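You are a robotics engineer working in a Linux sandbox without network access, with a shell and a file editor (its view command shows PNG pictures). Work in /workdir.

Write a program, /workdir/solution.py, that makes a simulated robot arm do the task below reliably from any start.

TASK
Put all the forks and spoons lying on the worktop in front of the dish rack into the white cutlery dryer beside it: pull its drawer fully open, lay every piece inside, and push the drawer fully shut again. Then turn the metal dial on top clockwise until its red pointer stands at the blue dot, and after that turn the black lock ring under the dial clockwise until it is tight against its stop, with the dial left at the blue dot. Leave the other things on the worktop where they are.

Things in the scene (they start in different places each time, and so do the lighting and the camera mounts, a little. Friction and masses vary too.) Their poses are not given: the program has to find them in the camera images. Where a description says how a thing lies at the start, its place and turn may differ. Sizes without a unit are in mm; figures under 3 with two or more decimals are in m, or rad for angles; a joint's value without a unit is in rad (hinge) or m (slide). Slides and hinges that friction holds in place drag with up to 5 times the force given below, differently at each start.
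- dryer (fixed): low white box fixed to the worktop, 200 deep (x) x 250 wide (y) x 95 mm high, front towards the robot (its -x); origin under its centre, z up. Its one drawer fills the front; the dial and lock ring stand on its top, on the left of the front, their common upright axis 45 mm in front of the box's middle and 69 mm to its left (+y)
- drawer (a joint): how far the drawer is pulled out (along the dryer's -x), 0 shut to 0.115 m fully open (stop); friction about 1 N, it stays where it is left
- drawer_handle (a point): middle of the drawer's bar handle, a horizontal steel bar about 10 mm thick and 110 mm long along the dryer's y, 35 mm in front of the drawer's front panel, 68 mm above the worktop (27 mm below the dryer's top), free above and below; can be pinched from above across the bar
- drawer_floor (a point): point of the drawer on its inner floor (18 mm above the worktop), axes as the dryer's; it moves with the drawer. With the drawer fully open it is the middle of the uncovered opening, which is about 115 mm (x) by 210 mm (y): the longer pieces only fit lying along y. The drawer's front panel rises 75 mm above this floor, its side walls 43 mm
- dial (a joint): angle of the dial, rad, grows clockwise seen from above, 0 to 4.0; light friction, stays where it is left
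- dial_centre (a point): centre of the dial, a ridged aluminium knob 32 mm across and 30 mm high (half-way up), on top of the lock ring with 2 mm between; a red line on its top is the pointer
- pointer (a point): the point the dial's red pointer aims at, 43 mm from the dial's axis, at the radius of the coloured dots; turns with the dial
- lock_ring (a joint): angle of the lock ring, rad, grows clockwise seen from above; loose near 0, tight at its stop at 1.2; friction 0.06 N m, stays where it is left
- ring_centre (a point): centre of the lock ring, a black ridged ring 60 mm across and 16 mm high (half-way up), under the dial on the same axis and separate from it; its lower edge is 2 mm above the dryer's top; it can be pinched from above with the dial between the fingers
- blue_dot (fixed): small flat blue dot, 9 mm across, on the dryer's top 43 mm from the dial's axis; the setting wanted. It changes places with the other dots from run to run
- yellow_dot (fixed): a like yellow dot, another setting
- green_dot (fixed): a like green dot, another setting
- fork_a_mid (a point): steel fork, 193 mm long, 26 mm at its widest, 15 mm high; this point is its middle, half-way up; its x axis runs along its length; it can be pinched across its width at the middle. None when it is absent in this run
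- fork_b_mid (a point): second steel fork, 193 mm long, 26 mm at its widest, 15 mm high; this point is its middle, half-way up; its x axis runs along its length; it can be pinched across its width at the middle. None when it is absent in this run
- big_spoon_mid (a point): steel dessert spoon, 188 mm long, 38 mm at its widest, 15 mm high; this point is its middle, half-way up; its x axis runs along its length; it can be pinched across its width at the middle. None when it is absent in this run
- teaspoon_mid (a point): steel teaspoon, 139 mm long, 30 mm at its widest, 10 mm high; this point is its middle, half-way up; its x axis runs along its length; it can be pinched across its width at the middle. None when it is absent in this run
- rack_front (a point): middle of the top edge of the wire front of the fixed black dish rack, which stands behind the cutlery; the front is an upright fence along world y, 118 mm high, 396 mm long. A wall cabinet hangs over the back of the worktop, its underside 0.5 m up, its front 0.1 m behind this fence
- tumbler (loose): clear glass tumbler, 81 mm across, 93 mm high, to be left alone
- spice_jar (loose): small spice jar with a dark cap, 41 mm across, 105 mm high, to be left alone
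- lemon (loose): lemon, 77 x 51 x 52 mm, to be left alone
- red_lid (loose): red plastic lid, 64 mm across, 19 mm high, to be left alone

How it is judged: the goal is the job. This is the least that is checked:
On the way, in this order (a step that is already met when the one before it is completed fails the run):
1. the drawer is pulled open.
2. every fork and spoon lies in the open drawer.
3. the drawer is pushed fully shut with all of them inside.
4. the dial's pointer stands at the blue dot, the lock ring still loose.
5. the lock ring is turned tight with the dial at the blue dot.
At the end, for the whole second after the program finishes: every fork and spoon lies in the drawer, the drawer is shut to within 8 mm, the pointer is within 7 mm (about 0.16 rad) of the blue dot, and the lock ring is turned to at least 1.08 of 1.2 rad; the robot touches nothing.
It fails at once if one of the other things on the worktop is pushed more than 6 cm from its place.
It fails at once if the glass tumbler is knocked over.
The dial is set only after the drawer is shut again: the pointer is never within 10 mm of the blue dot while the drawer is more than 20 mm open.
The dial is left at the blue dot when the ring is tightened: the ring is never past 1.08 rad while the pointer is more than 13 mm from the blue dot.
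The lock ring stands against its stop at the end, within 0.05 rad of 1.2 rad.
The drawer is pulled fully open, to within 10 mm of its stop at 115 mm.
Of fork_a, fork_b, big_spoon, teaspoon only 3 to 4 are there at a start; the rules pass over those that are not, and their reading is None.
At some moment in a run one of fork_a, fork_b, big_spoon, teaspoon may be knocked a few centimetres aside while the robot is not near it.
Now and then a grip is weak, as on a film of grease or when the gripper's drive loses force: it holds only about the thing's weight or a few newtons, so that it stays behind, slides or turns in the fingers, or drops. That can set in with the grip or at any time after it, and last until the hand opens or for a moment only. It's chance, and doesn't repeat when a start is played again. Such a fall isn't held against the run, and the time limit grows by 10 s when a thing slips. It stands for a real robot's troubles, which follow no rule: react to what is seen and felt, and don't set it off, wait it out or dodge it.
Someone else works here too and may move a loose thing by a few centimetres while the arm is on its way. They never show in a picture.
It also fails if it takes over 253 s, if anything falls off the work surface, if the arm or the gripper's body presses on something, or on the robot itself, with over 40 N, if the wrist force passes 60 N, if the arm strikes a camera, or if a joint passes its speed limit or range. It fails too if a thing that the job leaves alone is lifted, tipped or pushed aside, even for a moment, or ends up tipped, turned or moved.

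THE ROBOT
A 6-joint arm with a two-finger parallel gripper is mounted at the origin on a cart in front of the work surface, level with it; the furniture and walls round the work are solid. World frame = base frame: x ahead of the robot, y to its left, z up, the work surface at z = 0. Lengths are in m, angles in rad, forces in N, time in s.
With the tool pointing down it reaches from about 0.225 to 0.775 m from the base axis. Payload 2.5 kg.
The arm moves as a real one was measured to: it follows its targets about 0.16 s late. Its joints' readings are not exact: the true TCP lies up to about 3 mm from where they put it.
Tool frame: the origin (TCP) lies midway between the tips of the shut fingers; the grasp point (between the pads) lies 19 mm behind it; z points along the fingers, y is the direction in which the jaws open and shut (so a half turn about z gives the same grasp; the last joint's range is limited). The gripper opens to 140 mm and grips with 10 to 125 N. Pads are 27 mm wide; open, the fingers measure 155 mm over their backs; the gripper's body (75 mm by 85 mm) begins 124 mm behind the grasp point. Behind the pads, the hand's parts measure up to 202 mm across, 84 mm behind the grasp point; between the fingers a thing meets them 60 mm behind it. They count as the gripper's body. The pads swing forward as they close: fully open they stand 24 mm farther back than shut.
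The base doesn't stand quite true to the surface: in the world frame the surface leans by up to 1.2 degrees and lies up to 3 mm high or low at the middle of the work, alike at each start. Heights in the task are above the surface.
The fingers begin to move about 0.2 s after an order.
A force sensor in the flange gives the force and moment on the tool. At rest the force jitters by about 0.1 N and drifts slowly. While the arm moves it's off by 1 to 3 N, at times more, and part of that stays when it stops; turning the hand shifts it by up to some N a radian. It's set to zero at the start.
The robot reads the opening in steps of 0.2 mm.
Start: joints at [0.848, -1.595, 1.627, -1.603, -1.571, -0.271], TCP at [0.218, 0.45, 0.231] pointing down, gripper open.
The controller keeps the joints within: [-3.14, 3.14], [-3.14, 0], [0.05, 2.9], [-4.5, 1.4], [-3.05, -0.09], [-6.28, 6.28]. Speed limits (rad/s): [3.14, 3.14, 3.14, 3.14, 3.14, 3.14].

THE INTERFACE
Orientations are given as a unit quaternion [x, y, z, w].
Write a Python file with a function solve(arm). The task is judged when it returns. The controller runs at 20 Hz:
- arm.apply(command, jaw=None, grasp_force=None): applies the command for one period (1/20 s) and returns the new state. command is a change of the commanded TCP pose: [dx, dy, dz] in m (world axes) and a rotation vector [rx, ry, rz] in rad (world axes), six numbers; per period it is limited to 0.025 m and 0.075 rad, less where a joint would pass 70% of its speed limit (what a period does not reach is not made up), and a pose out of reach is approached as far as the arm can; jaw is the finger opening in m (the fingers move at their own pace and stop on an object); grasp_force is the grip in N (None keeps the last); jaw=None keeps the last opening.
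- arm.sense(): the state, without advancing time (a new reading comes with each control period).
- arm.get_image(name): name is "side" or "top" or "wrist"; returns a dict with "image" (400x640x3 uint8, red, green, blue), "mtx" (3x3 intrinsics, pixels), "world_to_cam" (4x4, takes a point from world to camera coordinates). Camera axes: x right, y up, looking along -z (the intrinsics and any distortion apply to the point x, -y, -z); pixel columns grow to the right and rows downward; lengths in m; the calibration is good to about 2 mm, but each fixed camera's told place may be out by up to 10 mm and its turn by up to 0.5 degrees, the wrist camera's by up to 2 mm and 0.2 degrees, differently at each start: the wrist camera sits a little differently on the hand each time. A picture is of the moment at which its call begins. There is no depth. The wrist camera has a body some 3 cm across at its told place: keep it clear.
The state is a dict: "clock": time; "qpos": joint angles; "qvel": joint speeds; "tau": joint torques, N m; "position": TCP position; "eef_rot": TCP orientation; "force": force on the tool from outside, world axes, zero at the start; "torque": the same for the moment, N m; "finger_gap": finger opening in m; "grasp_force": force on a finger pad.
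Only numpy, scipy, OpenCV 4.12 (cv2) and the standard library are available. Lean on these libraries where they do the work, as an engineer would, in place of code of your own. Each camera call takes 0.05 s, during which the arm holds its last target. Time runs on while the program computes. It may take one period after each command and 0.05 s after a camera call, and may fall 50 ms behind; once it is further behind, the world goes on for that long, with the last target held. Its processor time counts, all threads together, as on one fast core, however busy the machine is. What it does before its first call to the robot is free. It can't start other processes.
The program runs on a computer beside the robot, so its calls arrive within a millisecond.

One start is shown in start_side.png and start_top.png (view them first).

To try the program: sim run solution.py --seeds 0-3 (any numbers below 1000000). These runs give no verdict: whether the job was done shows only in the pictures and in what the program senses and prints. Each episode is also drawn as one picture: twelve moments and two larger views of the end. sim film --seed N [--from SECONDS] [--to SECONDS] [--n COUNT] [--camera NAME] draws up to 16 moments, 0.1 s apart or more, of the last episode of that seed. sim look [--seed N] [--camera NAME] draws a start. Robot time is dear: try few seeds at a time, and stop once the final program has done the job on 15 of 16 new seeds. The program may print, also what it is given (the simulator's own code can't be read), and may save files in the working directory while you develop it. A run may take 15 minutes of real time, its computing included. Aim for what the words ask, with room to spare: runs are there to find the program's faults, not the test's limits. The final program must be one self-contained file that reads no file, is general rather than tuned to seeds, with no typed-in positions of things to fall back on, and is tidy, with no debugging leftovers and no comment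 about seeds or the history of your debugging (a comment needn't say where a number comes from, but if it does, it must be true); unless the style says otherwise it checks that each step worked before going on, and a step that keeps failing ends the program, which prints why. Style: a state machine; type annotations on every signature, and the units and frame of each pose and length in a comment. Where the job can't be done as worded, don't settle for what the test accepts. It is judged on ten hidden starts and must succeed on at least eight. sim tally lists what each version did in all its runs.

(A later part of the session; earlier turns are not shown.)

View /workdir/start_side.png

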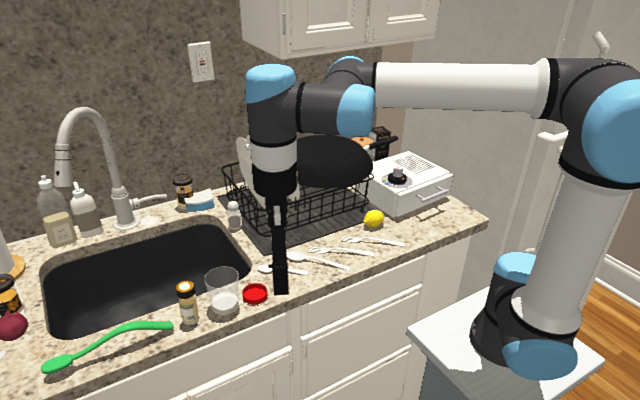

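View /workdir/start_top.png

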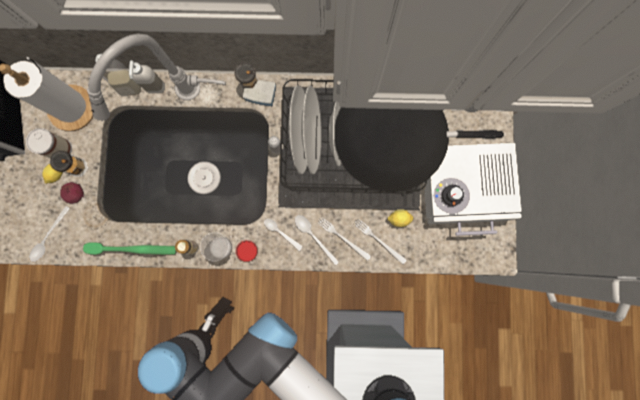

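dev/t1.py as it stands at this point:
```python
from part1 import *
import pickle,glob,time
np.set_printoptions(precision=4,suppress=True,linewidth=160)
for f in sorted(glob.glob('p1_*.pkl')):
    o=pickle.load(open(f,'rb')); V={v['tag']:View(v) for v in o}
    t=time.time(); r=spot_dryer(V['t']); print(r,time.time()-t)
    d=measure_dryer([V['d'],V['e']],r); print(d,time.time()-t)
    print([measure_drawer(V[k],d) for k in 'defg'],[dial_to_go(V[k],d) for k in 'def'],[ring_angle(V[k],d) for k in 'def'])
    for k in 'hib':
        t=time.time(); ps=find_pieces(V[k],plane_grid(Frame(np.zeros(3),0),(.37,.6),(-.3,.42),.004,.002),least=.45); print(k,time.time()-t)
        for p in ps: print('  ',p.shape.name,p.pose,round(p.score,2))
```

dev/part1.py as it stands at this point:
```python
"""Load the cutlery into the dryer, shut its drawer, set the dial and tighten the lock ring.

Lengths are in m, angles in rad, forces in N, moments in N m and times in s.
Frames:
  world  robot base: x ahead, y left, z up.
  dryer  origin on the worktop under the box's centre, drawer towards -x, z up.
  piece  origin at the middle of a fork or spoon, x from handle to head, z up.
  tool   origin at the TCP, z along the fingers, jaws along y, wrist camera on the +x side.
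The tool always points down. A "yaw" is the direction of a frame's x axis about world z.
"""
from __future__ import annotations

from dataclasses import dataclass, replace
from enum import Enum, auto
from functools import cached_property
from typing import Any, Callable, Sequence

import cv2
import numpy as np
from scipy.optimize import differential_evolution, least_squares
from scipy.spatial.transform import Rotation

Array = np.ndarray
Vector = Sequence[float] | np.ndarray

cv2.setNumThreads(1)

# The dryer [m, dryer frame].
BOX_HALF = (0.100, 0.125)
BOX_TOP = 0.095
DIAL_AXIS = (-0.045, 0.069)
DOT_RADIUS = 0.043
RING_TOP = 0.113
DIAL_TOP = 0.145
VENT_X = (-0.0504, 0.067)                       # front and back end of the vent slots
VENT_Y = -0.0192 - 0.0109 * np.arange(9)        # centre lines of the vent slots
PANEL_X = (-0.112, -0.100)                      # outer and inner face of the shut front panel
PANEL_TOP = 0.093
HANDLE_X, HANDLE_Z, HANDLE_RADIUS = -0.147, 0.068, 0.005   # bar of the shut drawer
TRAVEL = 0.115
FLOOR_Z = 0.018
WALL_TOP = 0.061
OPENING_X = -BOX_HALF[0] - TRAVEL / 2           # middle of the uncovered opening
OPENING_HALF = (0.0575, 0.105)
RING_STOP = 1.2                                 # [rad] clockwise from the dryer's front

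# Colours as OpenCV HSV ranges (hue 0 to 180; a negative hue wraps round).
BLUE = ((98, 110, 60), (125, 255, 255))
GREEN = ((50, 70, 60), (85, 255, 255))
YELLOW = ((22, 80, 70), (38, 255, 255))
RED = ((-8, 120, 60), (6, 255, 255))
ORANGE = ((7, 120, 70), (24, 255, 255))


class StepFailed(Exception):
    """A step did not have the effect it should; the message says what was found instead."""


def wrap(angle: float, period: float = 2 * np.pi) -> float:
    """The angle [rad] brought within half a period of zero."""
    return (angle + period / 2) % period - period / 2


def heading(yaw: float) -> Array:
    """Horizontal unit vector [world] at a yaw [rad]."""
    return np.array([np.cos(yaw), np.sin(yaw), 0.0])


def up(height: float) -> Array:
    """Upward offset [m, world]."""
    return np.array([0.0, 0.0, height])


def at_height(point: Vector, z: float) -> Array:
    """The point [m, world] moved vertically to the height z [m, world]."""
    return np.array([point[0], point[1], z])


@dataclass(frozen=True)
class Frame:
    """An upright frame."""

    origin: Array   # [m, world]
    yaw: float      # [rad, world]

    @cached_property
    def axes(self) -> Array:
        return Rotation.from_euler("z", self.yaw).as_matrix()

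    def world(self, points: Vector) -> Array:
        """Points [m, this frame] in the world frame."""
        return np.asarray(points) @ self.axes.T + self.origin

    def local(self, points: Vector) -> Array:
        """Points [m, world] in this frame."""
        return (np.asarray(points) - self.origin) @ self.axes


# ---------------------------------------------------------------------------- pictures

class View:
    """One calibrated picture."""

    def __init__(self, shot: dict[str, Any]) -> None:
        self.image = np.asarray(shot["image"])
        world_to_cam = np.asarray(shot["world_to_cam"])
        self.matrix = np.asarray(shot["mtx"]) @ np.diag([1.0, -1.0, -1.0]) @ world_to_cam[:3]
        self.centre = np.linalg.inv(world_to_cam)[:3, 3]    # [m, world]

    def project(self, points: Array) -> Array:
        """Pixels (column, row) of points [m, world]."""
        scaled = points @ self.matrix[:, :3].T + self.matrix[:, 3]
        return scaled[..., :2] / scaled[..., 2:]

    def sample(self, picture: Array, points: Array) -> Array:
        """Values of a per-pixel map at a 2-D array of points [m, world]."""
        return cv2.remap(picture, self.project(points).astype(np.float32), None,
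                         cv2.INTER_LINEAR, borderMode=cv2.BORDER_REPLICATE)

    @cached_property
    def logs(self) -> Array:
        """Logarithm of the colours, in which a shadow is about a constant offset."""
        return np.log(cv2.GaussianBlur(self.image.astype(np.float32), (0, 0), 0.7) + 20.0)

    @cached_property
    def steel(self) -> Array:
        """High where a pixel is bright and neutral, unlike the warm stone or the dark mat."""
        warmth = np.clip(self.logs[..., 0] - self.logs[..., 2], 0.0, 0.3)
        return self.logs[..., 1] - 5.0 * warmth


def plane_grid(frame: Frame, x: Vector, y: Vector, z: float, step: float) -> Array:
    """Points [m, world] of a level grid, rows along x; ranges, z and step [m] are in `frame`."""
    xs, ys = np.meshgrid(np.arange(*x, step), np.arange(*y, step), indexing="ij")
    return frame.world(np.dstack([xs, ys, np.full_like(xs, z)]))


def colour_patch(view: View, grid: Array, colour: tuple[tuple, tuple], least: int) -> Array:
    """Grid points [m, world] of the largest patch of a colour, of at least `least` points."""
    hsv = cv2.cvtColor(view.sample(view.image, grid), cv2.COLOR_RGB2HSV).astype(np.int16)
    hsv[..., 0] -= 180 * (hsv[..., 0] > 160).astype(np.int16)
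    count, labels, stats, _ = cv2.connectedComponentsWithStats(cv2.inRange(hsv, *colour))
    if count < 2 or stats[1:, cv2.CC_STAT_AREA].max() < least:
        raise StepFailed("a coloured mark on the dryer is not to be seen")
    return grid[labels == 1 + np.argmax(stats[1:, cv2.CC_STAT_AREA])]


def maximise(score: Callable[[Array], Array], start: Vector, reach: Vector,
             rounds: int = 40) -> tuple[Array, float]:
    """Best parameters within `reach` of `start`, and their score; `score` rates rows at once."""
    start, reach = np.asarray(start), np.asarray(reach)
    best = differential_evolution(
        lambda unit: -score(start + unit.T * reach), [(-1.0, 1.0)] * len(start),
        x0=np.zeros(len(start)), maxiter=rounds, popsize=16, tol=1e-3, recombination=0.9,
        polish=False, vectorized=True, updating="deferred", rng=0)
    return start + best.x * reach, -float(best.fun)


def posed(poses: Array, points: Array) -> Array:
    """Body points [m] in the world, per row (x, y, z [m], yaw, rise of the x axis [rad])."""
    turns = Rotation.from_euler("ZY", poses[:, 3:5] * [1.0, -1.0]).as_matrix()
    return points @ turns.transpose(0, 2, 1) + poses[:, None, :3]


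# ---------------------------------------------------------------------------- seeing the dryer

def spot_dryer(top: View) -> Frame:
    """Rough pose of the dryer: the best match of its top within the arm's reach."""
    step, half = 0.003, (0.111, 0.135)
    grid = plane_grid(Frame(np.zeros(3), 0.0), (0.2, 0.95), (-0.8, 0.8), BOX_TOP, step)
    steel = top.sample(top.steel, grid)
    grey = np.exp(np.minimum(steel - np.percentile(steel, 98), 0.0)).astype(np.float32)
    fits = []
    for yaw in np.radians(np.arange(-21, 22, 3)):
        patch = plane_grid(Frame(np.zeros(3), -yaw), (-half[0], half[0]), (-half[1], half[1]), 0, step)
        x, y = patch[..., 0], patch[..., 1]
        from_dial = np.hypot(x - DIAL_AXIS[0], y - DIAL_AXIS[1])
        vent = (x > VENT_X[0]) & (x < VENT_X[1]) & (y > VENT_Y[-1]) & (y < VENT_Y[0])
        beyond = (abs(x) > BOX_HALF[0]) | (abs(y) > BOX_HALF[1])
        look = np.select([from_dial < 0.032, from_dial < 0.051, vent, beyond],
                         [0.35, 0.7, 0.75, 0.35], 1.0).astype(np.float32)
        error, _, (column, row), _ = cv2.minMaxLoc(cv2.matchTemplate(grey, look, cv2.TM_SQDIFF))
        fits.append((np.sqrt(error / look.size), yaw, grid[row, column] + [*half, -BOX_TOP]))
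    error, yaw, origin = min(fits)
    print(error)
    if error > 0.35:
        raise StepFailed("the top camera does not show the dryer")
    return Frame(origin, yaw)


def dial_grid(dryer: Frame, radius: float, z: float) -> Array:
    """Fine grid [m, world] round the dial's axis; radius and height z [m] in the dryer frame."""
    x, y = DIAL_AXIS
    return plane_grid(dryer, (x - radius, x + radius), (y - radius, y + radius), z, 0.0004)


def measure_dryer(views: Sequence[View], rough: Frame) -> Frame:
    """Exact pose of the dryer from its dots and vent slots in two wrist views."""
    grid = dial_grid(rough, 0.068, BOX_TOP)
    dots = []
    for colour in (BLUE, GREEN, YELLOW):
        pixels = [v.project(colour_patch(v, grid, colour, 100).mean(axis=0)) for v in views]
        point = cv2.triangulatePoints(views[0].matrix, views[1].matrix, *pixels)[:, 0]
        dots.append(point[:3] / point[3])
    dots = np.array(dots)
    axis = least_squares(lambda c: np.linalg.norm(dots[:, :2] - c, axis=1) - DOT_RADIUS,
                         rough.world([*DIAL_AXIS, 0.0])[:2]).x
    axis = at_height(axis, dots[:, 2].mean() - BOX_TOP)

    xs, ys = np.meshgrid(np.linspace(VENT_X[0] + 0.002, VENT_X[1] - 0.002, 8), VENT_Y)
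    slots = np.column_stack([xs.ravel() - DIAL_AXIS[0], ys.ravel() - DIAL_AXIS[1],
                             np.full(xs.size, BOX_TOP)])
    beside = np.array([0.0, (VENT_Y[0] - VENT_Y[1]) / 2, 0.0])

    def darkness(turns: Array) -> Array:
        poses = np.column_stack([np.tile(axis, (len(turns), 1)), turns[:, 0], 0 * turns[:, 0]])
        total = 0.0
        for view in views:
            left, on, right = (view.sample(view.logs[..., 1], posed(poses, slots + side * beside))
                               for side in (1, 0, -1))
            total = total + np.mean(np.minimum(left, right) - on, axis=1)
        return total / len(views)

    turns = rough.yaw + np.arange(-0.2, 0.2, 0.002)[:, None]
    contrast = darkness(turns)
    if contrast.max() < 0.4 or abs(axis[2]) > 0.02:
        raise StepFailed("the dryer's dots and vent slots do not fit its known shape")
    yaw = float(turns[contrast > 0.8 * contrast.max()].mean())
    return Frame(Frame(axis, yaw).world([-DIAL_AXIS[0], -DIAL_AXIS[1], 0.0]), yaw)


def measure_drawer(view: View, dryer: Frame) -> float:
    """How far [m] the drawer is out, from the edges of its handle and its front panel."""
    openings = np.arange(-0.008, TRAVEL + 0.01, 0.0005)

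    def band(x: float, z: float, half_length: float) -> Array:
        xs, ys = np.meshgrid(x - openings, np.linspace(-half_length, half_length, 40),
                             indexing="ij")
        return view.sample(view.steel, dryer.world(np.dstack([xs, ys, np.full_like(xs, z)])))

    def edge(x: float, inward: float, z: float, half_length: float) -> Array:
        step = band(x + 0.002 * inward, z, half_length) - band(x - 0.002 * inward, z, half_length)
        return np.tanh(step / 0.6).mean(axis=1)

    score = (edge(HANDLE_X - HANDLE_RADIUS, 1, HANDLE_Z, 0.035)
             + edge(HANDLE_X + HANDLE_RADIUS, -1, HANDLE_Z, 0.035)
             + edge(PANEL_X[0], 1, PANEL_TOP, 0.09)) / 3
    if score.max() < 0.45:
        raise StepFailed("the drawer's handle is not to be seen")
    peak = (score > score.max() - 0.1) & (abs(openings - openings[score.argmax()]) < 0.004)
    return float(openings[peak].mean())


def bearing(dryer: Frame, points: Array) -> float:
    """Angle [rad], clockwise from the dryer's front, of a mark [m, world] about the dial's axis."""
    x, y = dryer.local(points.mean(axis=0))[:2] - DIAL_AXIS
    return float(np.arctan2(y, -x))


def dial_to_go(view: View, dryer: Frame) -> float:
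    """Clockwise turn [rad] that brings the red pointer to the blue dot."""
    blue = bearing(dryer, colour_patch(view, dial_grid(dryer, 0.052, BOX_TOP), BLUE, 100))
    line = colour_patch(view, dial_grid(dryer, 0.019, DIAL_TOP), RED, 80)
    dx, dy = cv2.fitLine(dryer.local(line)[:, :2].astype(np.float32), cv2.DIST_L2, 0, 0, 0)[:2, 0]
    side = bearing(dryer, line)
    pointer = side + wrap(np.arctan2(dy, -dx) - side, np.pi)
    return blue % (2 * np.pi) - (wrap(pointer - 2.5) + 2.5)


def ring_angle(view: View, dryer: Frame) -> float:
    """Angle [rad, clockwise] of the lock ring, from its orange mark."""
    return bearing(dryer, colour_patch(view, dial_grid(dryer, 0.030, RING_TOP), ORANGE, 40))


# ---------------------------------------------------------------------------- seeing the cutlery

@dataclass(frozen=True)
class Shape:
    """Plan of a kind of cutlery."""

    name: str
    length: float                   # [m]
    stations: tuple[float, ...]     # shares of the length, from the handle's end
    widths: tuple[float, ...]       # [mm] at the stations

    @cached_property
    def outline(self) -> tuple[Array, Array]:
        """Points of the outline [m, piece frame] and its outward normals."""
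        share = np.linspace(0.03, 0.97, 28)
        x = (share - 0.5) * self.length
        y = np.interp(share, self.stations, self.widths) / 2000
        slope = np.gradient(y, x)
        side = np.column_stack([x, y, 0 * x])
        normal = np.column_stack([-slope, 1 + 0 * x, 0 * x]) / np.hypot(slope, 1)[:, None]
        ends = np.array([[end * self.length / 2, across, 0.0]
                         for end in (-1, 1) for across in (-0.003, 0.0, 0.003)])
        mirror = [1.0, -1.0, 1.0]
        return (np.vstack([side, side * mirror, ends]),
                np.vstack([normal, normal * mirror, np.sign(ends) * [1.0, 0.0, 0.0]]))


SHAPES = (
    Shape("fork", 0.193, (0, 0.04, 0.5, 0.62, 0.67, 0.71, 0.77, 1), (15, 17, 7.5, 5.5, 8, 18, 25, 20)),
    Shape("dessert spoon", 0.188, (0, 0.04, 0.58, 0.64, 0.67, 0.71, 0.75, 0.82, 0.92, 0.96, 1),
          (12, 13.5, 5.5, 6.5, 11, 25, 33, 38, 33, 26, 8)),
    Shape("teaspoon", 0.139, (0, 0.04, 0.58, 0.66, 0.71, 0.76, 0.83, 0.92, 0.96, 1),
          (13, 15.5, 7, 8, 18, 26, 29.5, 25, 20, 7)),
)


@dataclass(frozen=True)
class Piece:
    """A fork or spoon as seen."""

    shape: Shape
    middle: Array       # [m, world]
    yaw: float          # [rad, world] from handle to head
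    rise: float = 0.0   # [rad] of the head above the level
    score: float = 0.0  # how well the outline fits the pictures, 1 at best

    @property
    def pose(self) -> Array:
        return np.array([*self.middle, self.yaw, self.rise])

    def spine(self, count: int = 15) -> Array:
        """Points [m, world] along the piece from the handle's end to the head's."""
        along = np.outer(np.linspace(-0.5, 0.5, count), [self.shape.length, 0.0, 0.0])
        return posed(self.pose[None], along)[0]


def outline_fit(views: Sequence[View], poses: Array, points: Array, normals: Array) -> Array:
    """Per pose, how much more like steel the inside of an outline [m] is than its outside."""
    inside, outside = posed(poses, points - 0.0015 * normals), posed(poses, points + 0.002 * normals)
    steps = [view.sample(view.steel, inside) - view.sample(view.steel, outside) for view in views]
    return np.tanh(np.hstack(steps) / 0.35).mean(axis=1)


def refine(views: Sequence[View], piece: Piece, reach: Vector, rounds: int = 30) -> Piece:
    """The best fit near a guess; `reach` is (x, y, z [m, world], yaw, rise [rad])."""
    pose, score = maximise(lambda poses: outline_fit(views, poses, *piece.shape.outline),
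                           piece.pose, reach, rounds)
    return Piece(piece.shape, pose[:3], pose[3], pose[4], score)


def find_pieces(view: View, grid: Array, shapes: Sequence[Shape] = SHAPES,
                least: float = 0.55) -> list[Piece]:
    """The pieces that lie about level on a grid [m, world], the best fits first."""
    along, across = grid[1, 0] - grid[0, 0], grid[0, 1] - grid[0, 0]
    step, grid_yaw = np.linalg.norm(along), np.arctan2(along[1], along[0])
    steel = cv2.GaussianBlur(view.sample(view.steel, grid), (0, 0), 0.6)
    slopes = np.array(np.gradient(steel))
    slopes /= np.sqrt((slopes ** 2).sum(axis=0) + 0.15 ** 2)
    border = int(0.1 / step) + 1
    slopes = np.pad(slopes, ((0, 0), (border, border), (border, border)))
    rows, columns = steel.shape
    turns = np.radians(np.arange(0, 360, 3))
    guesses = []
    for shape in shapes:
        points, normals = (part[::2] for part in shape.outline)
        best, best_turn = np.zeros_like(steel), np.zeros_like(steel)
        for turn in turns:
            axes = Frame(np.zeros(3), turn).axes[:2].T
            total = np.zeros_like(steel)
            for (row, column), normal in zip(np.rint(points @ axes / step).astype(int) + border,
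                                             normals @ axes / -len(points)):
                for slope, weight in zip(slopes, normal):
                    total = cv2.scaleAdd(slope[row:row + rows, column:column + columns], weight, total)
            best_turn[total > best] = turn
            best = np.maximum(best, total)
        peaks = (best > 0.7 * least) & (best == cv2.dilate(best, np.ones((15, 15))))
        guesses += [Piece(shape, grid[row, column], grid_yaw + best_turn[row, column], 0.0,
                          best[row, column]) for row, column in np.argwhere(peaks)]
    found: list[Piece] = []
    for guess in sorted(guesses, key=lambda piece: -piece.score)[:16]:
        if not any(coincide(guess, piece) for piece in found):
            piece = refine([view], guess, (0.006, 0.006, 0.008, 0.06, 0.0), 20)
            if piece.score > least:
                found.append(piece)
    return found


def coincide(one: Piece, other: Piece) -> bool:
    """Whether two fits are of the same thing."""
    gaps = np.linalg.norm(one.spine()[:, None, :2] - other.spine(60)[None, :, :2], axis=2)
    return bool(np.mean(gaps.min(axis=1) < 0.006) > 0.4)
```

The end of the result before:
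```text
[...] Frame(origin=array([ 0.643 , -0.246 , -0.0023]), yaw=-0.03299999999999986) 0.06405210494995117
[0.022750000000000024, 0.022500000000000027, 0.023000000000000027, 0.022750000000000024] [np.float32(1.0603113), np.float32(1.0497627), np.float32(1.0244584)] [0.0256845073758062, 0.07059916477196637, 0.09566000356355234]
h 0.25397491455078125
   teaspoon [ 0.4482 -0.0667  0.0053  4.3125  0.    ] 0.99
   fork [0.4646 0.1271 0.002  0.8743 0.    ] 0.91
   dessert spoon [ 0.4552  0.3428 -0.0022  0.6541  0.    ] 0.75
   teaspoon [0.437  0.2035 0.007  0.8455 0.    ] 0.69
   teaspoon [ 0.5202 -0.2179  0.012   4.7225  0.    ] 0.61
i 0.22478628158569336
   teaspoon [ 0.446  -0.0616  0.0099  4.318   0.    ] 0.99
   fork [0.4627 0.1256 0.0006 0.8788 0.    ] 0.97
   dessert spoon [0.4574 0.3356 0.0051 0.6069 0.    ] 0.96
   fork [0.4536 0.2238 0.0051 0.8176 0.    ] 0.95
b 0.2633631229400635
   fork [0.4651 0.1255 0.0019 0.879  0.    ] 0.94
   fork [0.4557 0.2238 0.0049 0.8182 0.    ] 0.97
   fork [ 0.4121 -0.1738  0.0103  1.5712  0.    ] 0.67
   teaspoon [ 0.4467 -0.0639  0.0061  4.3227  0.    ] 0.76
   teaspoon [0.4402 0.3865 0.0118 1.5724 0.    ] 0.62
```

```bash
cd /workdir/dev; python3 - <<'E'
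s=open('part1.py').read()
a=s.index('        peaks = (best'); b=s.index('def coincide')
s=s[:a]+'''        peaks = np.argwhere((best > 0.4) & (best == cv2.dilate(best, np.ones((15, 15)))))
        for row, column in sorted(peaks, key=lambda peak: -best[tuple(peak)])[:8]:
            guess = Piece(shape, grid[row, column], grid_yaw + best_turn[row, column])
            fits.append(refine([view], guess, (0.007, 0.007, 0.009, 0.06, 0.0), 20))
    found: list[Piece] = []
    for fit in sorted(fits, key=lambda piece: -piece.score):
        if fit.score > least and not any(coincide(fit, piece) for piece in found):
            found.append(fit)
    return found


'''+s[b:]
s=s.replace("    guesses = []\n","    fits = []\n")
open('part1.py','w').write(s)
E
python3 t1.py; python3 -c "
from part1 import *
import pickle,glob
o=pickle.load(open(sorted(glob.glob('p1_*.pkl'))[0],'rb')); V={v['tag']:View(v) for v in o}
d=measure_dryer([V['d'],V['e']],spot_dryer(V['t']))
cv2.imwrite('m.png',cv2.resize(np.hstack([V[k].sample(V[k].image,dial_grid(d,.055,RING_TOP))[::-1,::-1,::-1] for k in 'def']),None,fx=2,fy=2))"
```

View /workdir/dev/m.png

```text
0.23505828202945359
Frame(origin=array([ 0.644, -0.233,  0.   ]), yaw=np.float64(-0.10471975511965978)) 0.04555821418762207
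Frame(origin=array([ 0.6588, -0.2412, -0.0052]), yaw=-0.0917197551196596) 0.07752609252929688
[0.014250000000000018, 0.014250000000000018, 0.014250000000000018, 0.013000000000000017] [np.float32(0.46135068), np.float32(0.44417894), np.float32(0.4366398)] [0.030831487416812048, 0.07758351125332422, 0.10112072554132637]
h 0.5912861824035645
   dessert spoon [0.4902 0.1944 0.0113 1.3148 0.    ] 0.98
   teaspoon [ 0.4348  0.0374 -0.0001  2.0482  0.    ] 0.96
   dessert spoon [0.4764 0.3138 0.0129 0.8104 0.    ] 0.79
   fork [ 0.4738  0.3221 -0.0012  0.8077  0.    ] 0.74
   teaspoon [ 0.4969 -0.2668  0.0019  4.6361  0.    ] 0.66
   teaspoon [ 0.5569 -0.2017  0.013   1.4075  0.    ] 0.66
   fork [0.3764 0.116  0.0005 4.6464 0.    ] 0.57
   dessert spoon [0.5087 0.32   0.0099 4.6676 0.    ] 0.56
   fork [0.4306 0.2616 0.0102 4.0987 0.    ] 0.51
i 0.5994994640350342
   dessert spoon [ 0.4874  0.1972 -0.0012  1.3147  0.    ] 0.98
   teaspoon [ 0.4313  0.035  -0.005   2.0691  0.    ] 0.95
   fork [ 0.4749  0.3196 -0.      0.7602  0.    ] 0.92
   teaspoon [ 0.3757  0.2464 -0.005   4.6539  0.    ] 0.6
   fork [0.385  0.3266 0.0125 1.5281 0.    ] 0.54
b 0.5657172203063965
   dessert spoon [ 0.4886  0.1971 -0.0004  1.3053  0.    ] 0.98
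   teaspoon [ 0.4324  0.0346 -0.005   2.0638  0.    ] 0.96
   teaspoon [0.4566 0.3004 0.0099 0.7953 0.    ] 0.71
   dessert spoon [ 0.4787  0.4163 -0.0049  1.5844  0.    ] 0.58
   teaspoon [0.3767 0.2569 0.0051 1.6229 0.    ] 0.49
0.1787561341977551
Frame(origin=array([ 0.644, -0.248,  0.   ]), yaw=np.float64(0.0)) 0.0371098518371582
Frame(origin=array([ 0.643 , -0.246 , -0.0023]), yaw=-0.03299999999999986) 0.0628504753112793
[0.022750000000000024, 0.022500000000000027, 0.023000000000000027, 0.022750000000000024] [np.float32(1.0603113), np.float32(1.0497627), np.float32(1.0244584)] [0.0256845073758062, 0.07059916477196637, 0.09566000356355234]
h 0.5867834091186523
   teaspoon [ 0.4484 -0.0665  0.0064  4.3129  0.    ] 0.99
   fork [0.4648 0.1276 0.0013 0.8743 0.    ] 0.91
   dessert spoon [0.4551 0.2211 0.0129 0.8588 0.    ] 0.77
   fork [ 0.4517  0.2276 -0.0041  0.8521  0.    ] 0.77
   dessert spoon [ 0.4552  0.3429 -0.0022  0.6525  0.    ] 0.75
   fork [ 0.5186 -0.2459  0.013   4.7036  0.    ] 0.63
   teaspoon [ 0.4671 -0.2408 -0.0026  1.5211  0.    ] 0.59
i 0.5185346603393555
   teaspoon [ 0.4461 -0.0613  0.0104  4.316   0.    ] 0.99
   fork [0.4626 0.1255 0.0004 0.8796 0.    ] 0.97
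   dessert spoon [0.4574 0.3357 0.0048 0.6075 0.    ] 0.96
   fork [0.4535 0.2236 0.0064 0.8174 0.    ] 0.95
   fork [0.3792 0.3794 0.0092 1.5806 0.    ] 0.46
b 0.563807487487793
   fork [0.4557 0.2238 0.0049 0.8188 0.    ] 0.97
   fork [0.4652 0.1255 0.0016 0.8786 0.    ] 0.95
   teaspoon [ 0.4467 -0.0632  0.007   4.3235  0.    ] 0.76
   fork [ 0.411  -0.202  -0.0022  1.5749  0.    ] 0.75
   teaspoon [ 0.4395  0.3912 -0.0026  1.6099  0.    ] 0.62
0.23505828202945359
```

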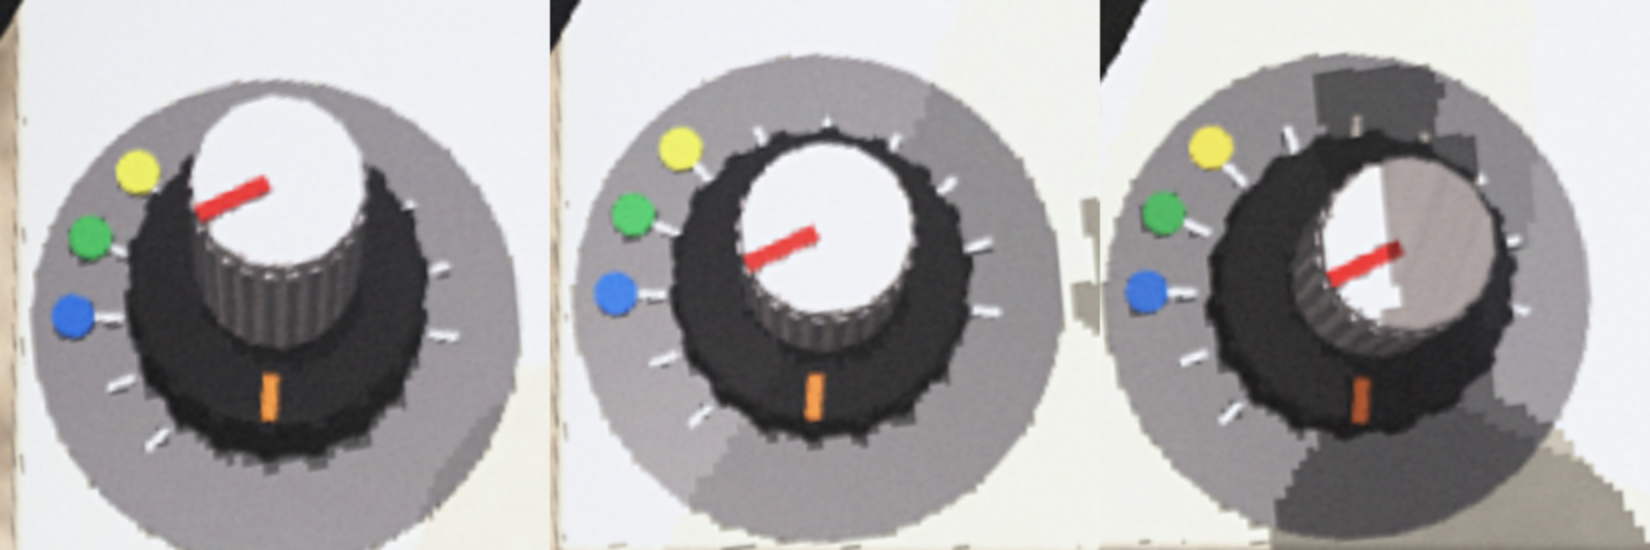

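```bash
cd /workdir/dev; cat > a4.py <<'E'
from part1 import *
import pickle,glob
np.set_printoptions(precision=1,suppress=True,linewidth=160)
fs=sorted(glob.glob('p1_*.pkl'))
st=np.array([0,.25,.5,.62,.72,.85,1])
for k,sh,pose,tags in [(0,1,[0.4886,0.1971,0,1.3053],'abi'),(0,1,[0.4886,0.1971,0,1.3053],'hi'),(0,2,[0.4324,0.0346,0,2.0638],'bc'),(0,2,[0.4324,0.0346,0,2.0638],'hi'),(1,0,[0.4557,0.2238,0.0049,0.8188],'abi'),(1,0,[0.4557,0.2238,0.0049,0.8188],'hi'),(1,0,[0.4652,0.1255,0.0016,0.8786],'hi'),(1,0,[0.4652,0.1255,0.0016,0.8786],'ab'),(1,2,[0.4484,-0.0665,0.0064,4.3129],'ghi'),(1,1,[0.4574,0.3357,0.0048,0.6075],'ai')]:
    o=pickle.load(open(fs[k],'rb')); V={v['tag']:View(v) for v in o}; S=SHAPES[sh]
    pts,nr=S.outline; W=np.array([np.interp(pts[:,0]/S.length+.5,st,e) for e in np.eye(len(st))])
    def sc(X):
        P=np.c_[X[:,:2],0*X[:,0],X[:,2],0*X[:,0]]; tot=0
        for d,sg in ((-.001,1),(.001,-1)):
            Q=posed(P,pts+d*nr); Q[...,2]+=X[:,3:]@W
            tot=tot+sg*np.hstack([V[t].sample(V[t].steel,Q) for t in tags])
        return np.tanh(tot/.8).mean(1)
    x,s=maximise(sc,[pose[0],pose[1],pose[3]]+[.005]*7,[.005,.005,.05]+[.014]*7,200)
    print(S.name,tags,x[3:]*1000,round(s,2))
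E
python3 a4.py
```

```text
dessert spoon abi [-3.9 -0.1  8.3  6.2  3.9  1.3  6.4] 0.65
dessert spoon hi [-3.4 -8.9 -8.6 -6.3  3.7 -7.8  8.1] 0.56
teaspoon bc [ 3.5  9.6 13.4 12.3  5.9 12.4  3.4] 0.62
teaspoon hi [ 6.4 11.  13.2 13.6  5.8 12.7  4.4] 0.59
fork abi [ 3.4  6.2 14.6 12.1  4.3  0.6  6.7] 0.61
fork hi [-6.3  1.9  9.5  8.7 -0.7 -3.2  2.3] 0.64
fork hi [-7.8 -1.8  5.9  6.5  1.  -8.9 -2.2] 0.65
fork ab [ 0.3  2.6  8.8  6.3 -2.  -4.8 -0.5] 0.63
teaspoon ghi [-8.5 -6.6 -3.2 -6.5  0.8 -7.2  4.5] 0.55
dessert spoon ai [ 3.5  9.2 15.1 14.9 10.7 10.3  9.7] 0.68
```

```bash
cd /workdir/dev; python3 - <<'E'
s=open('part1.py').read()
s=s.replace("    print(error)\n","")
s=s.replace('''    widths: tuple[float, ...]       # [mm] at the stations
''','''    widths: tuple[float, ...]       # [mm] at the stations
    arch: tuple[float, ...]         # [mm, piece frame] height of the outline at ARCH_STATIONS
''')
s=s.replace('''        mirror = [1.0, -1.0, 1.0]
        return (np.vstack([side, side * mirror, ends]),
                np.vstack([normal, normal * mirror, np.sign(ends) * [1.0, 0.0, 0.0]]))
''','''        mirror = [1.0, -1.0, 1.0]
        points = np.vstack([side, side * mirror, ends])
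        points[:, 2] = np.interp(points[:, 0] / self.length + 0.5, ARCH_STATIONS, self.arch) / 1000
        return points, np.vstack([normal, normal * mirror, np.sign(ends) * [1.0, 0.0, 0.0]])
''')
a=s.index('SHAPES = ('); b=s.index('@dataclass(frozen=True)\nclass Piece')
s=s[:a]+'''ARCH_STATIONS = (0, 0.25, 0.5, 0.62, 0.72, 0.85, 1)
SHAPES = (
    Shape("fork", 0.193, (0, 0.04, 0.5, 0.62, 0.67, 0.71, 0.77, 1),
          (15, 17, 7.5, 5.5, 8, 18, 25, 20), (-6, -1, 6.5, 5.5, -2, -6, -1)),
    Shape("dessert spoon", 0.188, (0, 0.04, 0.58, 0.64, 0.67, 0.71, 0.75, 0.82, 0.92, 0.96, 1),
          (12, 13.5, 5.5, 6.5, 11, 25, 33, 38, 33, 26, 8), (-6, -1, 6, 5.5, 2, 1, 2)),
    Shape("teaspoon", 0.139, (0, 0.04, 0.58, 0.66, 0.71, 0.76, 0.83, 0.92, 0.96, 1),
          (13, 15.5, 7, 8, 18, 26, 29.5, 25, 20, 7), (-4, 0, 4, 3, 1, 1, 2)),
)


'''+s[b:]
open('part1.py','w').write(s)
E
python3 t1.py | grep -v "0.[45].$"
cat > part2.py <<'E'


# ---------------------------------------------------------------------------- moving

PERIOD = 0.05
WIDE = 0.14                                     # [m] jaw opening that leaves the view free
CAMERA_AHEAD, CAMERA_ASIDE = 0.076, -0.013      # [m, tool frame] x and y of the wrist camera
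CRUISE_Z = 0.18                                 # [m, world] TCP height that clears everything
BUMP_FORCE = 20.0                               # [N] a free move that meets this has hit something


class Hand:
    """The downward-pointing tool: keeps the commanded pose and moves it, watching the force."""

    def __init__(self, arm: Any) -> None:
        self.arm = arm
        self.state = arm.sense()
        self.target = self.position.copy()      # [m, world] commanded TCP
        self.target_yaw = self.yaw              # [rad, world] commanded

    @property
    def position(self) -> Array:
        """Measured TCP [m, world]."""
        return np.asarray(self.state["position"])

    @property
    def yaw(self) -> float:
        """Measured yaw [rad, world], in (-pi/2, 3pi/2)."""
        axis = Rotation.from_quat(self.state["eef_rot"]).apply([1.0, 0.0, 0.0])
        return wrap(np.arctan2(axis[1], axis[0]) - np.pi / 2) + np.pi / 2

    @property
    def force(self) -> Array:
        """Force on the tool [N, world]."""
        return np.asarray(self.state["force"])

    @property
    def twist(self) -> float:
        """Moment on the tool about the vertical [N m]."""
        return float(self.state["torque"][2])

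    @property
    def gap(self) -> float:
        """Measured jaw opening [m]."""
        return float(self.state["finger_gap"])

    def step(self, shift: Vector = (0.0, 0.0, 0.0), turn: float = 0.0, jaw: float | None = None,
             grip: float | None = None) -> None:
        """One period: shift [m, world] and turn [rad] the target; jaw [m], grip [N]."""
        self.state = self.arm.apply([*shift, 0.0, 0.0, turn], jaw=jaw, grasp_force=grip)
        self.target = self.target + shift
        self.target_yaw += turn

    def wait(self, seconds: float) -> None:
        for _ in range(round(seconds / PERIOD)):
            self.step()

    def settle(self, tolerance: float = 0.0004) -> None:
        """Wait until the TCP is within `tolerance` [m] of its target."""
        for _ in range(20):
            if (np.linalg.norm(self.target - self.position) < tolerance
                    and abs(self.target_yaw - self.yaw) < 5 * tolerance):
                return
            self.step()

    def halt(self) -> None:
        """Take the target back to where the tool is."""
        for _ in range(4):
            shift, turn = self.position - self.target, self.yaw - self.target_yaw
            size = max(np.linalg.norm(shift) / 0.02, abs(turn) / 0.06, 1.0)
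            self.step(shift / size, turn / size)
            if size == 1.0:
                return

    def move(self, goal: Vector, yaw: float | None = None, jaw: float | None = None,
             speed: float = 0.3, limit: float = BUMP_FORCE, settle: bool = True) -> None:
        """Straight move to `goal` [m, world] and `yaw` [rad] at a peak `speed` [m/s].

        Stops and fails if the force changes by more than `limit` [N].
        """
        shift = np.asarray(goal) - self.target
        turn = 0.0 if yaw is None else yaw - self.target_yaw
        length = np.linalg.norm(shift)
        duration = max(1.5 * length / speed, np.sqrt(6 * length / 1.5), 1.5 * abs(turn) / 1.2, PERIOD)
        phase = np.linspace(0.0, 1.0, int(np.ceil(duration / PERIOD)) + 1)
        rest = self.force
        for share in np.diff(phase ** 2 * (3 - 2 * phase)):
            self.step(share * shift, share * turn, jaw)
            if np.linalg.norm(self.force - rest) > limit:
                self.halt()
                raise StepFailed("the hand met something on its way")
        if settle:
            self.settle()

    def rise(self, z: float = CRUISE_Z) -> None:
        """Go straight up to at least the height z [m, world]."""
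        if self.target[2] < z - 0.001:
            self.move(at_height(self.target, z), limit=2 * BUMP_FORCE, settle=False)

    def feel_down(self, lowest: float, speed: float = 0.012, limit: float = 3.0) -> bool:
        """Sink at `speed` [m/s] to the height `lowest` [m, world]; True if stopped by a touch."""
        rest = self.force[2]
        while self.position[2] > lowest + 0.0005 and self.target[2] - self.position[2] > -0.02:
            self.step(up(max(-speed * PERIOD, lowest - self.target[2])))
            if self.force[2] - rest > limit:
                self.halt()
                return True
            if self.target[2] <= lowest + 1e-9 and abs(self.state["qvel"][1]) < 1e-4:
                break
        return False

    def give(self, rest: Array) -> Array:
        """Shift [m, world] for one period that eases the force above `rest` [N, world]."""
        load = self.force - rest
        return np.clip(1e-5 * (load - np.clip(load, -4.0, 4.0)), -0.0004, 0.0004)

    def set_jaw(self, jaw: float, grip: float | None = None, yielding: bool = False) -> None:
        """Move the fingers to `jaw` [m] and wait until they stand; `yielding` lets the TCP centre."""
        rest, gaps = self.force, []
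        for _ in range(60):
            self.step(self.give(rest) * yielding, jaw=jaw, grip=grip)
            gaps.append(self.gap)
            if abs(self.gap - jaw) < 0.001 or (len(gaps) > 8 and np.ptp(gaps[-4:]) < 0.0003):
                return

    def look(self, camera: str = "wrist") -> View:
        return View(self.arm.get_image(camera))

    def look_from(self, above: Vector, z: float, yaw: float, jaw: float = WIDE) -> View:
        """Wrist view with the camera over `above` [m, world] and the TCP at height z [m, world]."""
        offset = CAMERA_AHEAD * heading(yaw) + CAMERA_ASIDE * heading(yaw - np.pi / 2)
        self.move(at_height(np.asarray(above) - offset, z), yaw, jaw)
        return self.look()


# ---------------------------------------------------------------------------- the job

class Step(Enum):
    FIND_DRYER = auto()
    OPEN_DRAWER = auto()
    SURVEY = auto()
    PICK = auto()
    PLACE = auto()
    SHUT_DRAWER = auto()
    SET_DIAL = auto()
    TIGHTEN_RING = auto()
    DONE = auto()


LANES = (0.026, -0.026, 0.009, -0.009)


class Job:
    def __init__(self, arm: Any) -> None:
        self.hand = Hand(arm)
        self.count = 0

    @property
    def square(self) -> float:
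        return self.dryer.yaw + np.pi / 2

    def find_dryer(self) -> Step:
        rough = spot_dryer(self.hand.look("top"))
        self.hand.rise()
        views = [self.hand.look_from(rough.world([x, 0.06, 0.0]), 0.19, rough.yaw + np.pi / 2)
                 for x in (-0.07, -0.16)]
        self.dryer = measure_dryer(views, rough)
        self.opening = measure_drawer(views[1], self.dryer)
        print(rough, self.dryer, self.opening)
        return Step.OPEN_DRAWER

    def see_drawer(self, expected: float) -> float:
        self.hand.rise()
        view = self.hand.look_from(self.dryer.world([PANEL_X[0] - expected, 0.03, 0.0]), CRUISE_Z, self.square)
        return measure_drawer(view, self.dryer)

    def slide_drawer(self, goal: float) -> None:
        hand = self.hand
        bar = self.dryer.world([HANDLE_X - self.opening, 0.0, HANDLE_Z])
        hand.move(bar + up(0.05), self.square, 0.028)
        hand.set_jaw(0.028)
        hand.move(bar + up(0.015), speed=0.1, limit=8.0)
        if hand.feel_down(bar[2] - 0.012, 0.03):
            raise StepFailed("the fingers landed on the handle")
        rest = hand.force
        hand.set_jaw(0.0, 25.0, yielding=True)
        print("bar", hand.gap, hand.force - rest)
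        way = heading(self.dryer.yaw) * np.sign(self.opening - goal)
        distance, start, speed = abs(goal - self.opening), hand.target, 0.0
        while (left := distance - (hand.target - start) @ way) > -0.008:
            speed = min(speed + 0.01, 0.07, 0.008 + 2.0 * max(left - 0.004, 0.0))
            ease = hand.give(rest)
            hand.step(way * speed * PERIOD + ease - way * (ease @ way))
            if (rest - hand.force) @ way > 14.0:
                break
        print("slid", distance, (hand.position - start) @ way, hand.force - rest, hand.gap)
        hand.halt()
        hand.set_jaw(0.028)
        hand.move(hand.target + up(0.05), settle=False)
        self.opening = self.see_drawer(goal)
        print("opening", self.opening)

    def open_drawer(self) -> Step:
        self.slide_drawer(TRAVEL)
        self.see_inside()
        return Step.SURVEY

    def see_inside(self) -> None:
        for y in (0.03, -0.03):
            self.hand.look_from(self.dryer.world([OPENING_X, y, 0.0]), CRUISE_Z, self.square)

    def survey(self) -> Step:
        spot = self.dryer.world([OPENING_X, 0.0, 0.0]) + [0.0, 0.35, 0.0]
        view = self.hand.look_from(spot, 0.24, 0.0)
        self.todo = find_pieces(view, plane_grid(Frame(spot, 0.0), (-0.13, 0.13), (-0.25, 0.3), 0.008, 0.002), least=0.78)
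        self.todo.sort(key=lambda p: p.middle[1])
        print(self.todo)
        return Step.PICK

    def pick(self) -> Step:
        hand = self.hand
        if not self.todo:
            return Step.SHUT_DRAWER
        piece = self.todo.pop(0)
        yaw = piece.yaw % np.pi
        view = hand.look_from(piece.middle + 0.02 * heading(yaw), 0.17, yaw)
        found = find_pieces(view, plane_grid(Frame(piece.middle, 0.0), (-0.06, 0.06), (-0.06, 0.06), 0.0, 0.002) if 0 else
                            plane_grid(Frame(piece.middle, yaw), (-0.15, 0.15), (-0.09, 0.09), 0.0, 0.002), [piece.shape], 0.78)
        piece = min(found, key=lambda p: np.linalg.norm(p.middle - piece.middle))
        print(piece)
        yaw = yaw + wrap(piece.yaw - yaw, np.pi)
        hand.move(at_height(piece.middle, 0.07), yaw, 0.03)
        hand.set_jaw(0.03)
        hand.look()
        hand.move(at_height(piece.middle, 0.014), speed=0.12, limit=8.0)
        print("touch", hand.feel_down(-0.015), hand.position)
        hand.move(hand.target + up(0.003), limit=50)
        hand.set_jaw(0.0, 50.0)
        print("gap", hand.gap)
        hand.move(hand.target + up(0.09), speed=0.2)
        hand.look()
        return Step.PLACE

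    def place(self) -> Step:
        hand = self.hand
        spot = self.dryer.world([OPENING_X + LANES[self.count % 4], 0.0, FLOOR_Z])
        self.count += 1
        hand.move(at_height(spot, hand.target[2]), self.square)
        hand.look()
        hand.move(spot + up(0.03), speed=0.12, limit=8.0)
        print("put", hand.feel_down(spot[2] + 0.006, 0.025), hand.position - spot, hand.gap)
        hand.look()
        hand.set_jaw(0.024)
        hand.rise(0.12)
        self.see_inside()
        return Step.PICK

    def shut_drawer(self) -> Step:
        self.slide_drawer(0.0)
        return Step.SET_DIAL

    def see_dial(self) -> View:
        self.hand.rise()
        return self.hand.look_from(self.dryer.world([DIAL_AXIS[0] - 0.015, DIAL_AXIS[1] + 0.015, 0.0]), CRUISE_Z, self.square, 0.08)

    def set_dial(self) -> Step:
        hand = self.hand
        turn = dial_to_go(self.see_dial(), self.dryer)
        print("to go", turn)
        if abs(turn) < 0.06:
            return Step.TIGHTEN_RING
        hand.move(self.dryer.world([*DIAL_AXIS, DIAL_TOP + 0.015]), self.square + turn / 2, 0.05)
        hand.set_jaw(0.05)
        hand.feel_down(self.dryer.origin[2] + RING_TOP + 0.011, 0.03)
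        rest = hand.force
        hand.set_jaw(0.0, 20.0, yielding=True)
        print("dial", hand.gap, hand.force - rest)
        count = int(abs(turn) / 0.6 / PERIOD) + 1
        for _ in range(count):
            hand.step(hand.give(rest), -turn / count)
        hand.settle()
        hand.set_jaw(0.05)
        return Step.SET_DIAL

    def tighten_ring(self) -> Step:
        hand = self.hand
        angle = ring_angle(self.see_dial(), self.dryer)
        hand.move(self.dryer.world([*DIAL_AXIS, DIAL_TOP + 0.015]), np.radians(100), 0.08)
        hand.move(self.dryer.world([*DIAL_AXIS, RING_TOP + 0.012]), speed=0.08, limit=8.0)
        hand.feel_down(self.dryer.origin[2] + BOX_TOP + 0.004, 0.03)
        print("touch", hand.feel_down(self.dryer.origin[2] + BOX_TOP - 0.016), hand.position - self.dryer.origin)
        hand.move(hand.target + up(0.006), limit=50)
        rest = hand.force
        hand.set_jaw(0.0, 40.0, yielding=True)
        print("ring", angle, hand.gap, hand.force - rest)
        start, twist = hand.target_yaw, hand.twist
        while (left := RING_STOP - angle - (start - hand.target_yaw)) > -0.2:
            hand.step(hand.give(rest), -min(0.5, 0.1 + 2 * max(left - 0.1, 0)) * PERIOD)
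            if hand.twist - twist > 0.9:
                break
        print("turned", left, hand.twist - twist)
        hand.halt()
        hand.set_jaw(0.08)
        view = self.see_dial()
        print(ring_angle(view, self.dryer), dial_to_go(view, self.dryer))
        return Step.DONE


def solve(arm: Any) -> None:
    job, step = Job(arm), Step.FIND_DRYER
    while step is not Step.DONE:
        print(f"{job.hand.state['clock']:.1f} {step.name}")
        step = getattr(job, step.name.lower())()
E
cat > wrap.py <<'E'


_solve = solve
def solve(arm):
    import pickle, traceback, os
    np.set_printoptions(precision=4, suppress=True, linewidth=200)
    shots, log = [], []
    class A:
        def sense(s): return arm.sense()
        def apply(s, c, jaw=None, grasp_force=None):
            r = arm.apply(c, jaw=jaw, grasp_force=grasp_force); log.append((np.array(c), jaw, r)); return r
        def get_image(s, n):
            v = arm.get_image(n); v['state'] = arm.sense(); v['name'] = n; shots.append(v); return v
    try: _solve(A())
    except Exception: print(traceback.format_exc())
    import zlib
    name = '%08x' % zlib.crc32(shots[0]['image'].tobytes()); print('LOG', name, 'end', arm.sense()['clock'])
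    pickle.dump((shots, log), open('/workdir/dev/logs/%s.pkl' % name, 'wb'))
E
mkdir -p logs; cat part1.py part2.py wrap.py > run.py; cd ..; sim run dev/run.py --seeds 6
```

```text
Frame(origin=array([ 0.644, -0.233,  0.   ]), yaw=np.float64(-0.10471975511965978)) 0.04407167434692383
Frame(origin=array([ 0.6588, -0.2412, -0.0052]), yaw=-0.0917197551196596) 0.07488107681274414
[0.014250000000000018, 0.014250000000000018, 0.014250000000000018, 0.013000000000000017] [np.float32(0.46135068), np.float32(0.44417894), np.float32(0.4366398)] [0.030831487416812048, 0.07758351125332422, 0.10112072554132637]
h 0.5456469058990479
   dessert spoon [0.4902 0.1965 0.0059 1.3138 0.    ] 0.98
   teaspoon [ 0.435   0.0372 -0.0005  2.05    0.    ] 0.96
   fork [ 0.4769  0.323  -0.0016  0.7779  0.    ] 0.79
   teaspoon [ 0.4959 -0.2638  0.0125  4.6166  0.    ] 0.66
   teaspoon [ 0.5569 -0.2004  0.0129  1.4149  0.    ] 0.63
   dessert spoon [0.4872 0.1969 0.0009 1.3136 0.    ] 0.97
   fork [0.4755 0.318  0.0046 0.7572 0.    ] 0.96
   teaspoon [ 0.4318  0.0352 -0.0041  2.0501  0.    ] 0.95
b 0.5160737037658691
   dessert spoon [0.4879 0.1969 0.0024 1.3094 0.    ] 0.98
   teaspoon [ 0.433   0.0352 -0.0023  2.0539  0.    ] 0.97
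   teaspoon [0.4566 0.3004 0.0076 0.7905 0.    ] 0.71
Frame(origin=array([ 0.644, -0.248,  0.   ]), yaw=np.float64(0.0)) 0.03499865531921387
Frame(origin=array([ 0.643 , -0.246 , -0.0023]), yaw=-0.03299999999999986) 0.058760643005371094
[0.022750000000000024, 0.022500000000000027, 0.023000000000000027, 0.022750000000000024] [np.float32(1.0603113), np.float32(1.0497627), np.float32(1.0244584)] [0.0256845073758062, 0.07059916477196637, 0.09566000356355234]
h 0.5224521160125732
   teaspoon [ 0.4483 -0.0666  0.0038  4.3132  0.    ] 0.99
   fork [0.4567 0.2235 0.0076 0.8189 0.    ] 0.97
   fork [0.465  0.1262 0.0046 0.8756 0.    ] 0.97
   teaspoon [ 0.4619  0.348  -0.0028  0.6215  0.    ] 0.77
   fork [ 0.5184 -0.2481  0.0127  4.6989  0.    ] 0.64
   teaspoon [ 0.4671 -0.2408 -0.0019  1.5186  0.    ] 0.6
i 0.47675275802612305
   teaspoon [ 0.4447 -0.0688 -0.0009  4.3143  0.    ] 0.99
   dessert spoon [0.457  0.3348 0.0053 0.5971 0.    ] 0.98
   fork [0.4624 0.1259 0.0061 0.8767 0.    ] 0.97
   fork [0.4536 0.2231 0.008  0.8192 0.    ] 0.96
   fork [0.3795 0.3765 0.0083 1.5899 0.    ] 0.5
b 0.52042555809021
   fork [0.4551 0.2235 0.0082 0.8167 0.    ] 0.97
   fork [0.4634 0.1264 0.0088 0.8747 0.    ] 0.96
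   teaspoon [ 0.4469 -0.0709 -0.0038  4.3105  0.    ] 0.77
   fork [ 0.4116 -0.2023  0.0041  1.5805  0.    ] 0.74
   teaspoon [0.4401 0.3869 0.013  1.5723 0.    ] 0.63
seed 6: ran (115.38 s, 1.23 s of it while the program computed)
  peaks (forces smoothed over 0.04 s; joint_speed as a share of its limit): {'wrist_N': 35.84, 'joint_speed': 0.52}; upsets: ['fork_a knocked at 18.4 s']
  printed:
    0.0 FIND_DRYER
    Frame(origin=array([ 0.644, -0.248,  0.   ]), yaw=np.float64(0.0)) Frame(origin=array([ 0.6432, -0.2459, -0.0022]), yaw=-0.035999999999999865) 0.022500000000000023
    5.4 OPEN_DRAWER
    bar 0.00904 [0.3781 0.4538 1.9864]
    slid 0.09249999999999999 0.09705257575114648 [15.0106 -7.5223 -6.7533] 0.00904
    opening 0.11750000000000012
    16.4 SURVEY
    [Piece(shape=Shape(name='teaspoon', length=0.139, stations=(0, 0.04, 0.58, 0.66, 0.71, 0.76, 0.83, 0.92, 0.96, 1), widths=(13, 15.5, 7, 8, 18, 26, 29.5, 25, 20, 7), arch=(-4, 0, 4, 3, 1, 1, 2)), middle=array([ 0.4469, -0.0672, -0.0032]), yaw=np.float64(4.315887548422674), rise=np.float64(0.0), score=0.9141779541969299), Piece(shape=Shape(name='fork', length=0.193, stations=(0, 0.04, 0.5, 0.62, 0.67, 0.71, 0.77, 1), widths=(15, 17, 7.5, 5.5, 8, 18, 25, 20), arch=(-6, -1, 6.5, 5.5, -2, -6, -1)), middle=array([0.4637, 0.1258, 0.0043]), yaw=np.float64(0.8781389650162117), rise=np.float64(0.0), score=0.9648444652557373), Piece(shape=Shape(name='fork', length=0.193, stations=(0, 0.04, 0.5, 0.62, 0.67, 0.71, 0.77, 1), widths=(15, 17, 7.5, 5.5, 8, 18, 25, 20), arch=(-6, -1, 6.5, 5.5, -2, -6, -1)), middle=array([ 0.4671,  0.2872, -0.0024]), yaw=np.float64(0.8236677347460417), rise=np.float64(0.0), score=0.9174126386642456), Piece(shape=Shape(name='dessert spoon', length=0.188, stations=(0, 0.04, 0.58, 0.64, 0.67, 0.71, 0.75, 0.82, 0.92, 0.96, 1), widths=(12, 13.5, 5.5, 6.5, 11, 25, 33, 38, 33, 26, 8), arch=(-6, -1, 6, 5.5, 2, 1, 2)), middle=array([0.4594, 0.3339, 0.0102]), yaw=np.float64(0.6015998921976885), rise=np.float64(0.0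), score=0.9769778251647949)]
    19.1 PICK
    Piece(shape=Shape(name='teaspoon', length=0.139, stations=(0, 0.04, 0.58, 0.66, 0.71, 0.76, 0.83, 0.92, 0.96, 1), widths=(13, 15.5, 7, 8, 18, 26, 29.5, 25, 20, 7), arch=(-4, 0, 4, 3, 1, 1, 2)), middle=array([ 0.4504, -0.0674, -0.0008]), yaw=np.float64(4.317709470066936), rise=np.float64(0.0), score=0.9157187342643738)
    touch True [ 0.4507 -0.0675 -0.005 ]
    gap 0.020565999999999997
    28.3 PLACE
    put True [ 0.0005 -0.0017  0.0089] 0.016498
    35.1 PICK
    Piece(shape=Shape(name='fork', length=0.193, stations=(0, 0.04, 0.5, 0.62, 0.67, 0.71, 0.77, 1), widths=(15, 17, 7.5, 5.5, 8, 18, 25, 20), arch=(-6, -1, 6.5, 5.5, -2, -6, -1)), middle=array([0.4646, 0.1256, 0.0057]), yaw=np.float64(0.8795523246644039), rise=np.float64(0.0), score=0.9533077478408813)
    touch True [ 0.4648  0.1256 -0.0037]
    gap 0.017402
    43.5 PLACE
    put False [-0.      0.      0.0063] 0.017402
    50.6 PICK
    Piece(shape=Shape(name='fork', length=0.193, stations=(0, 0.04, 0.5, 0.62, 0.67, 0.71, 0.77, 1), widths=(15, 17, 7.5, 5.5, 8, 18, 25, 20), arch=(-6, -1, 6.5, 5.5, -2, -6, -1)), middle=array([0.4662, 0.2832, 0.0019]), yaw=np.float64(0.8300375289054859), rise=np.float64(0.0), score=0.8901423215866089)
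    touch True [ 0.4664  0.2833 -0.0027]
    gap 0.017176
    59.5 PLACE
    put True [ 0.0001 -0.0001  0.0073] 0.017176
    67.4 PICK
    Piece(shape=Shape(name='dessert spoon', length=0.188, stations=(0, 0.04, 0.58, 0.64, 0.67, 0.71, 0.75, 0.82, 0.92, 0.96, 1), widths=(12, 13.5, 5.5, 6.5, 11, 25, 33, 38, 33, 26, 8), arch=(-6, -1, 6, 5.5, 2, 1, 2)), middle=array([0.4566, 0.3337, 0.0073]), yaw=np.float64(0.6042549826758338), rise=np.float64(0.0), score=0.924662709236145)
    touch True [ 0.4566  0.3338 -0.0023]
    gap 0.024408
    76.6 PLACE
    put True [ 0.0006 -0.0003  0.0109] 0.024408
    84.4 PICK
    84.4 SHUT_DRAWER
    bar 0.00904 [0.2977 0.5233 1.6255]
    slid 0.11750000000000012 0.11388289299868905 [-14.597    7.1383   5.6483] 0.00904
    opening 0.0027500000000000094
    93.2 SET_DIAL
    to go 1.0436705
    dial 0.03051 [-5.2004 -0.9486  4.3618]
    100.3 SET_DIAL
    to go -0.0015866756
    101.8 TIGHTEN_RING
    touch True [-0.0424  0.0705  0.0846]
    ring 0.07486167391792609 0.05763 [-8.1287  0.1085  6.8604]
    turned -0.05864601516506718 0.9118756989776038
    1.203720759858863 -0.0027896166
    LOG 5e6d07db end 113.9917
seed 6 drawn, picture: /workdir/pics/film_5_6.png
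1 run
```

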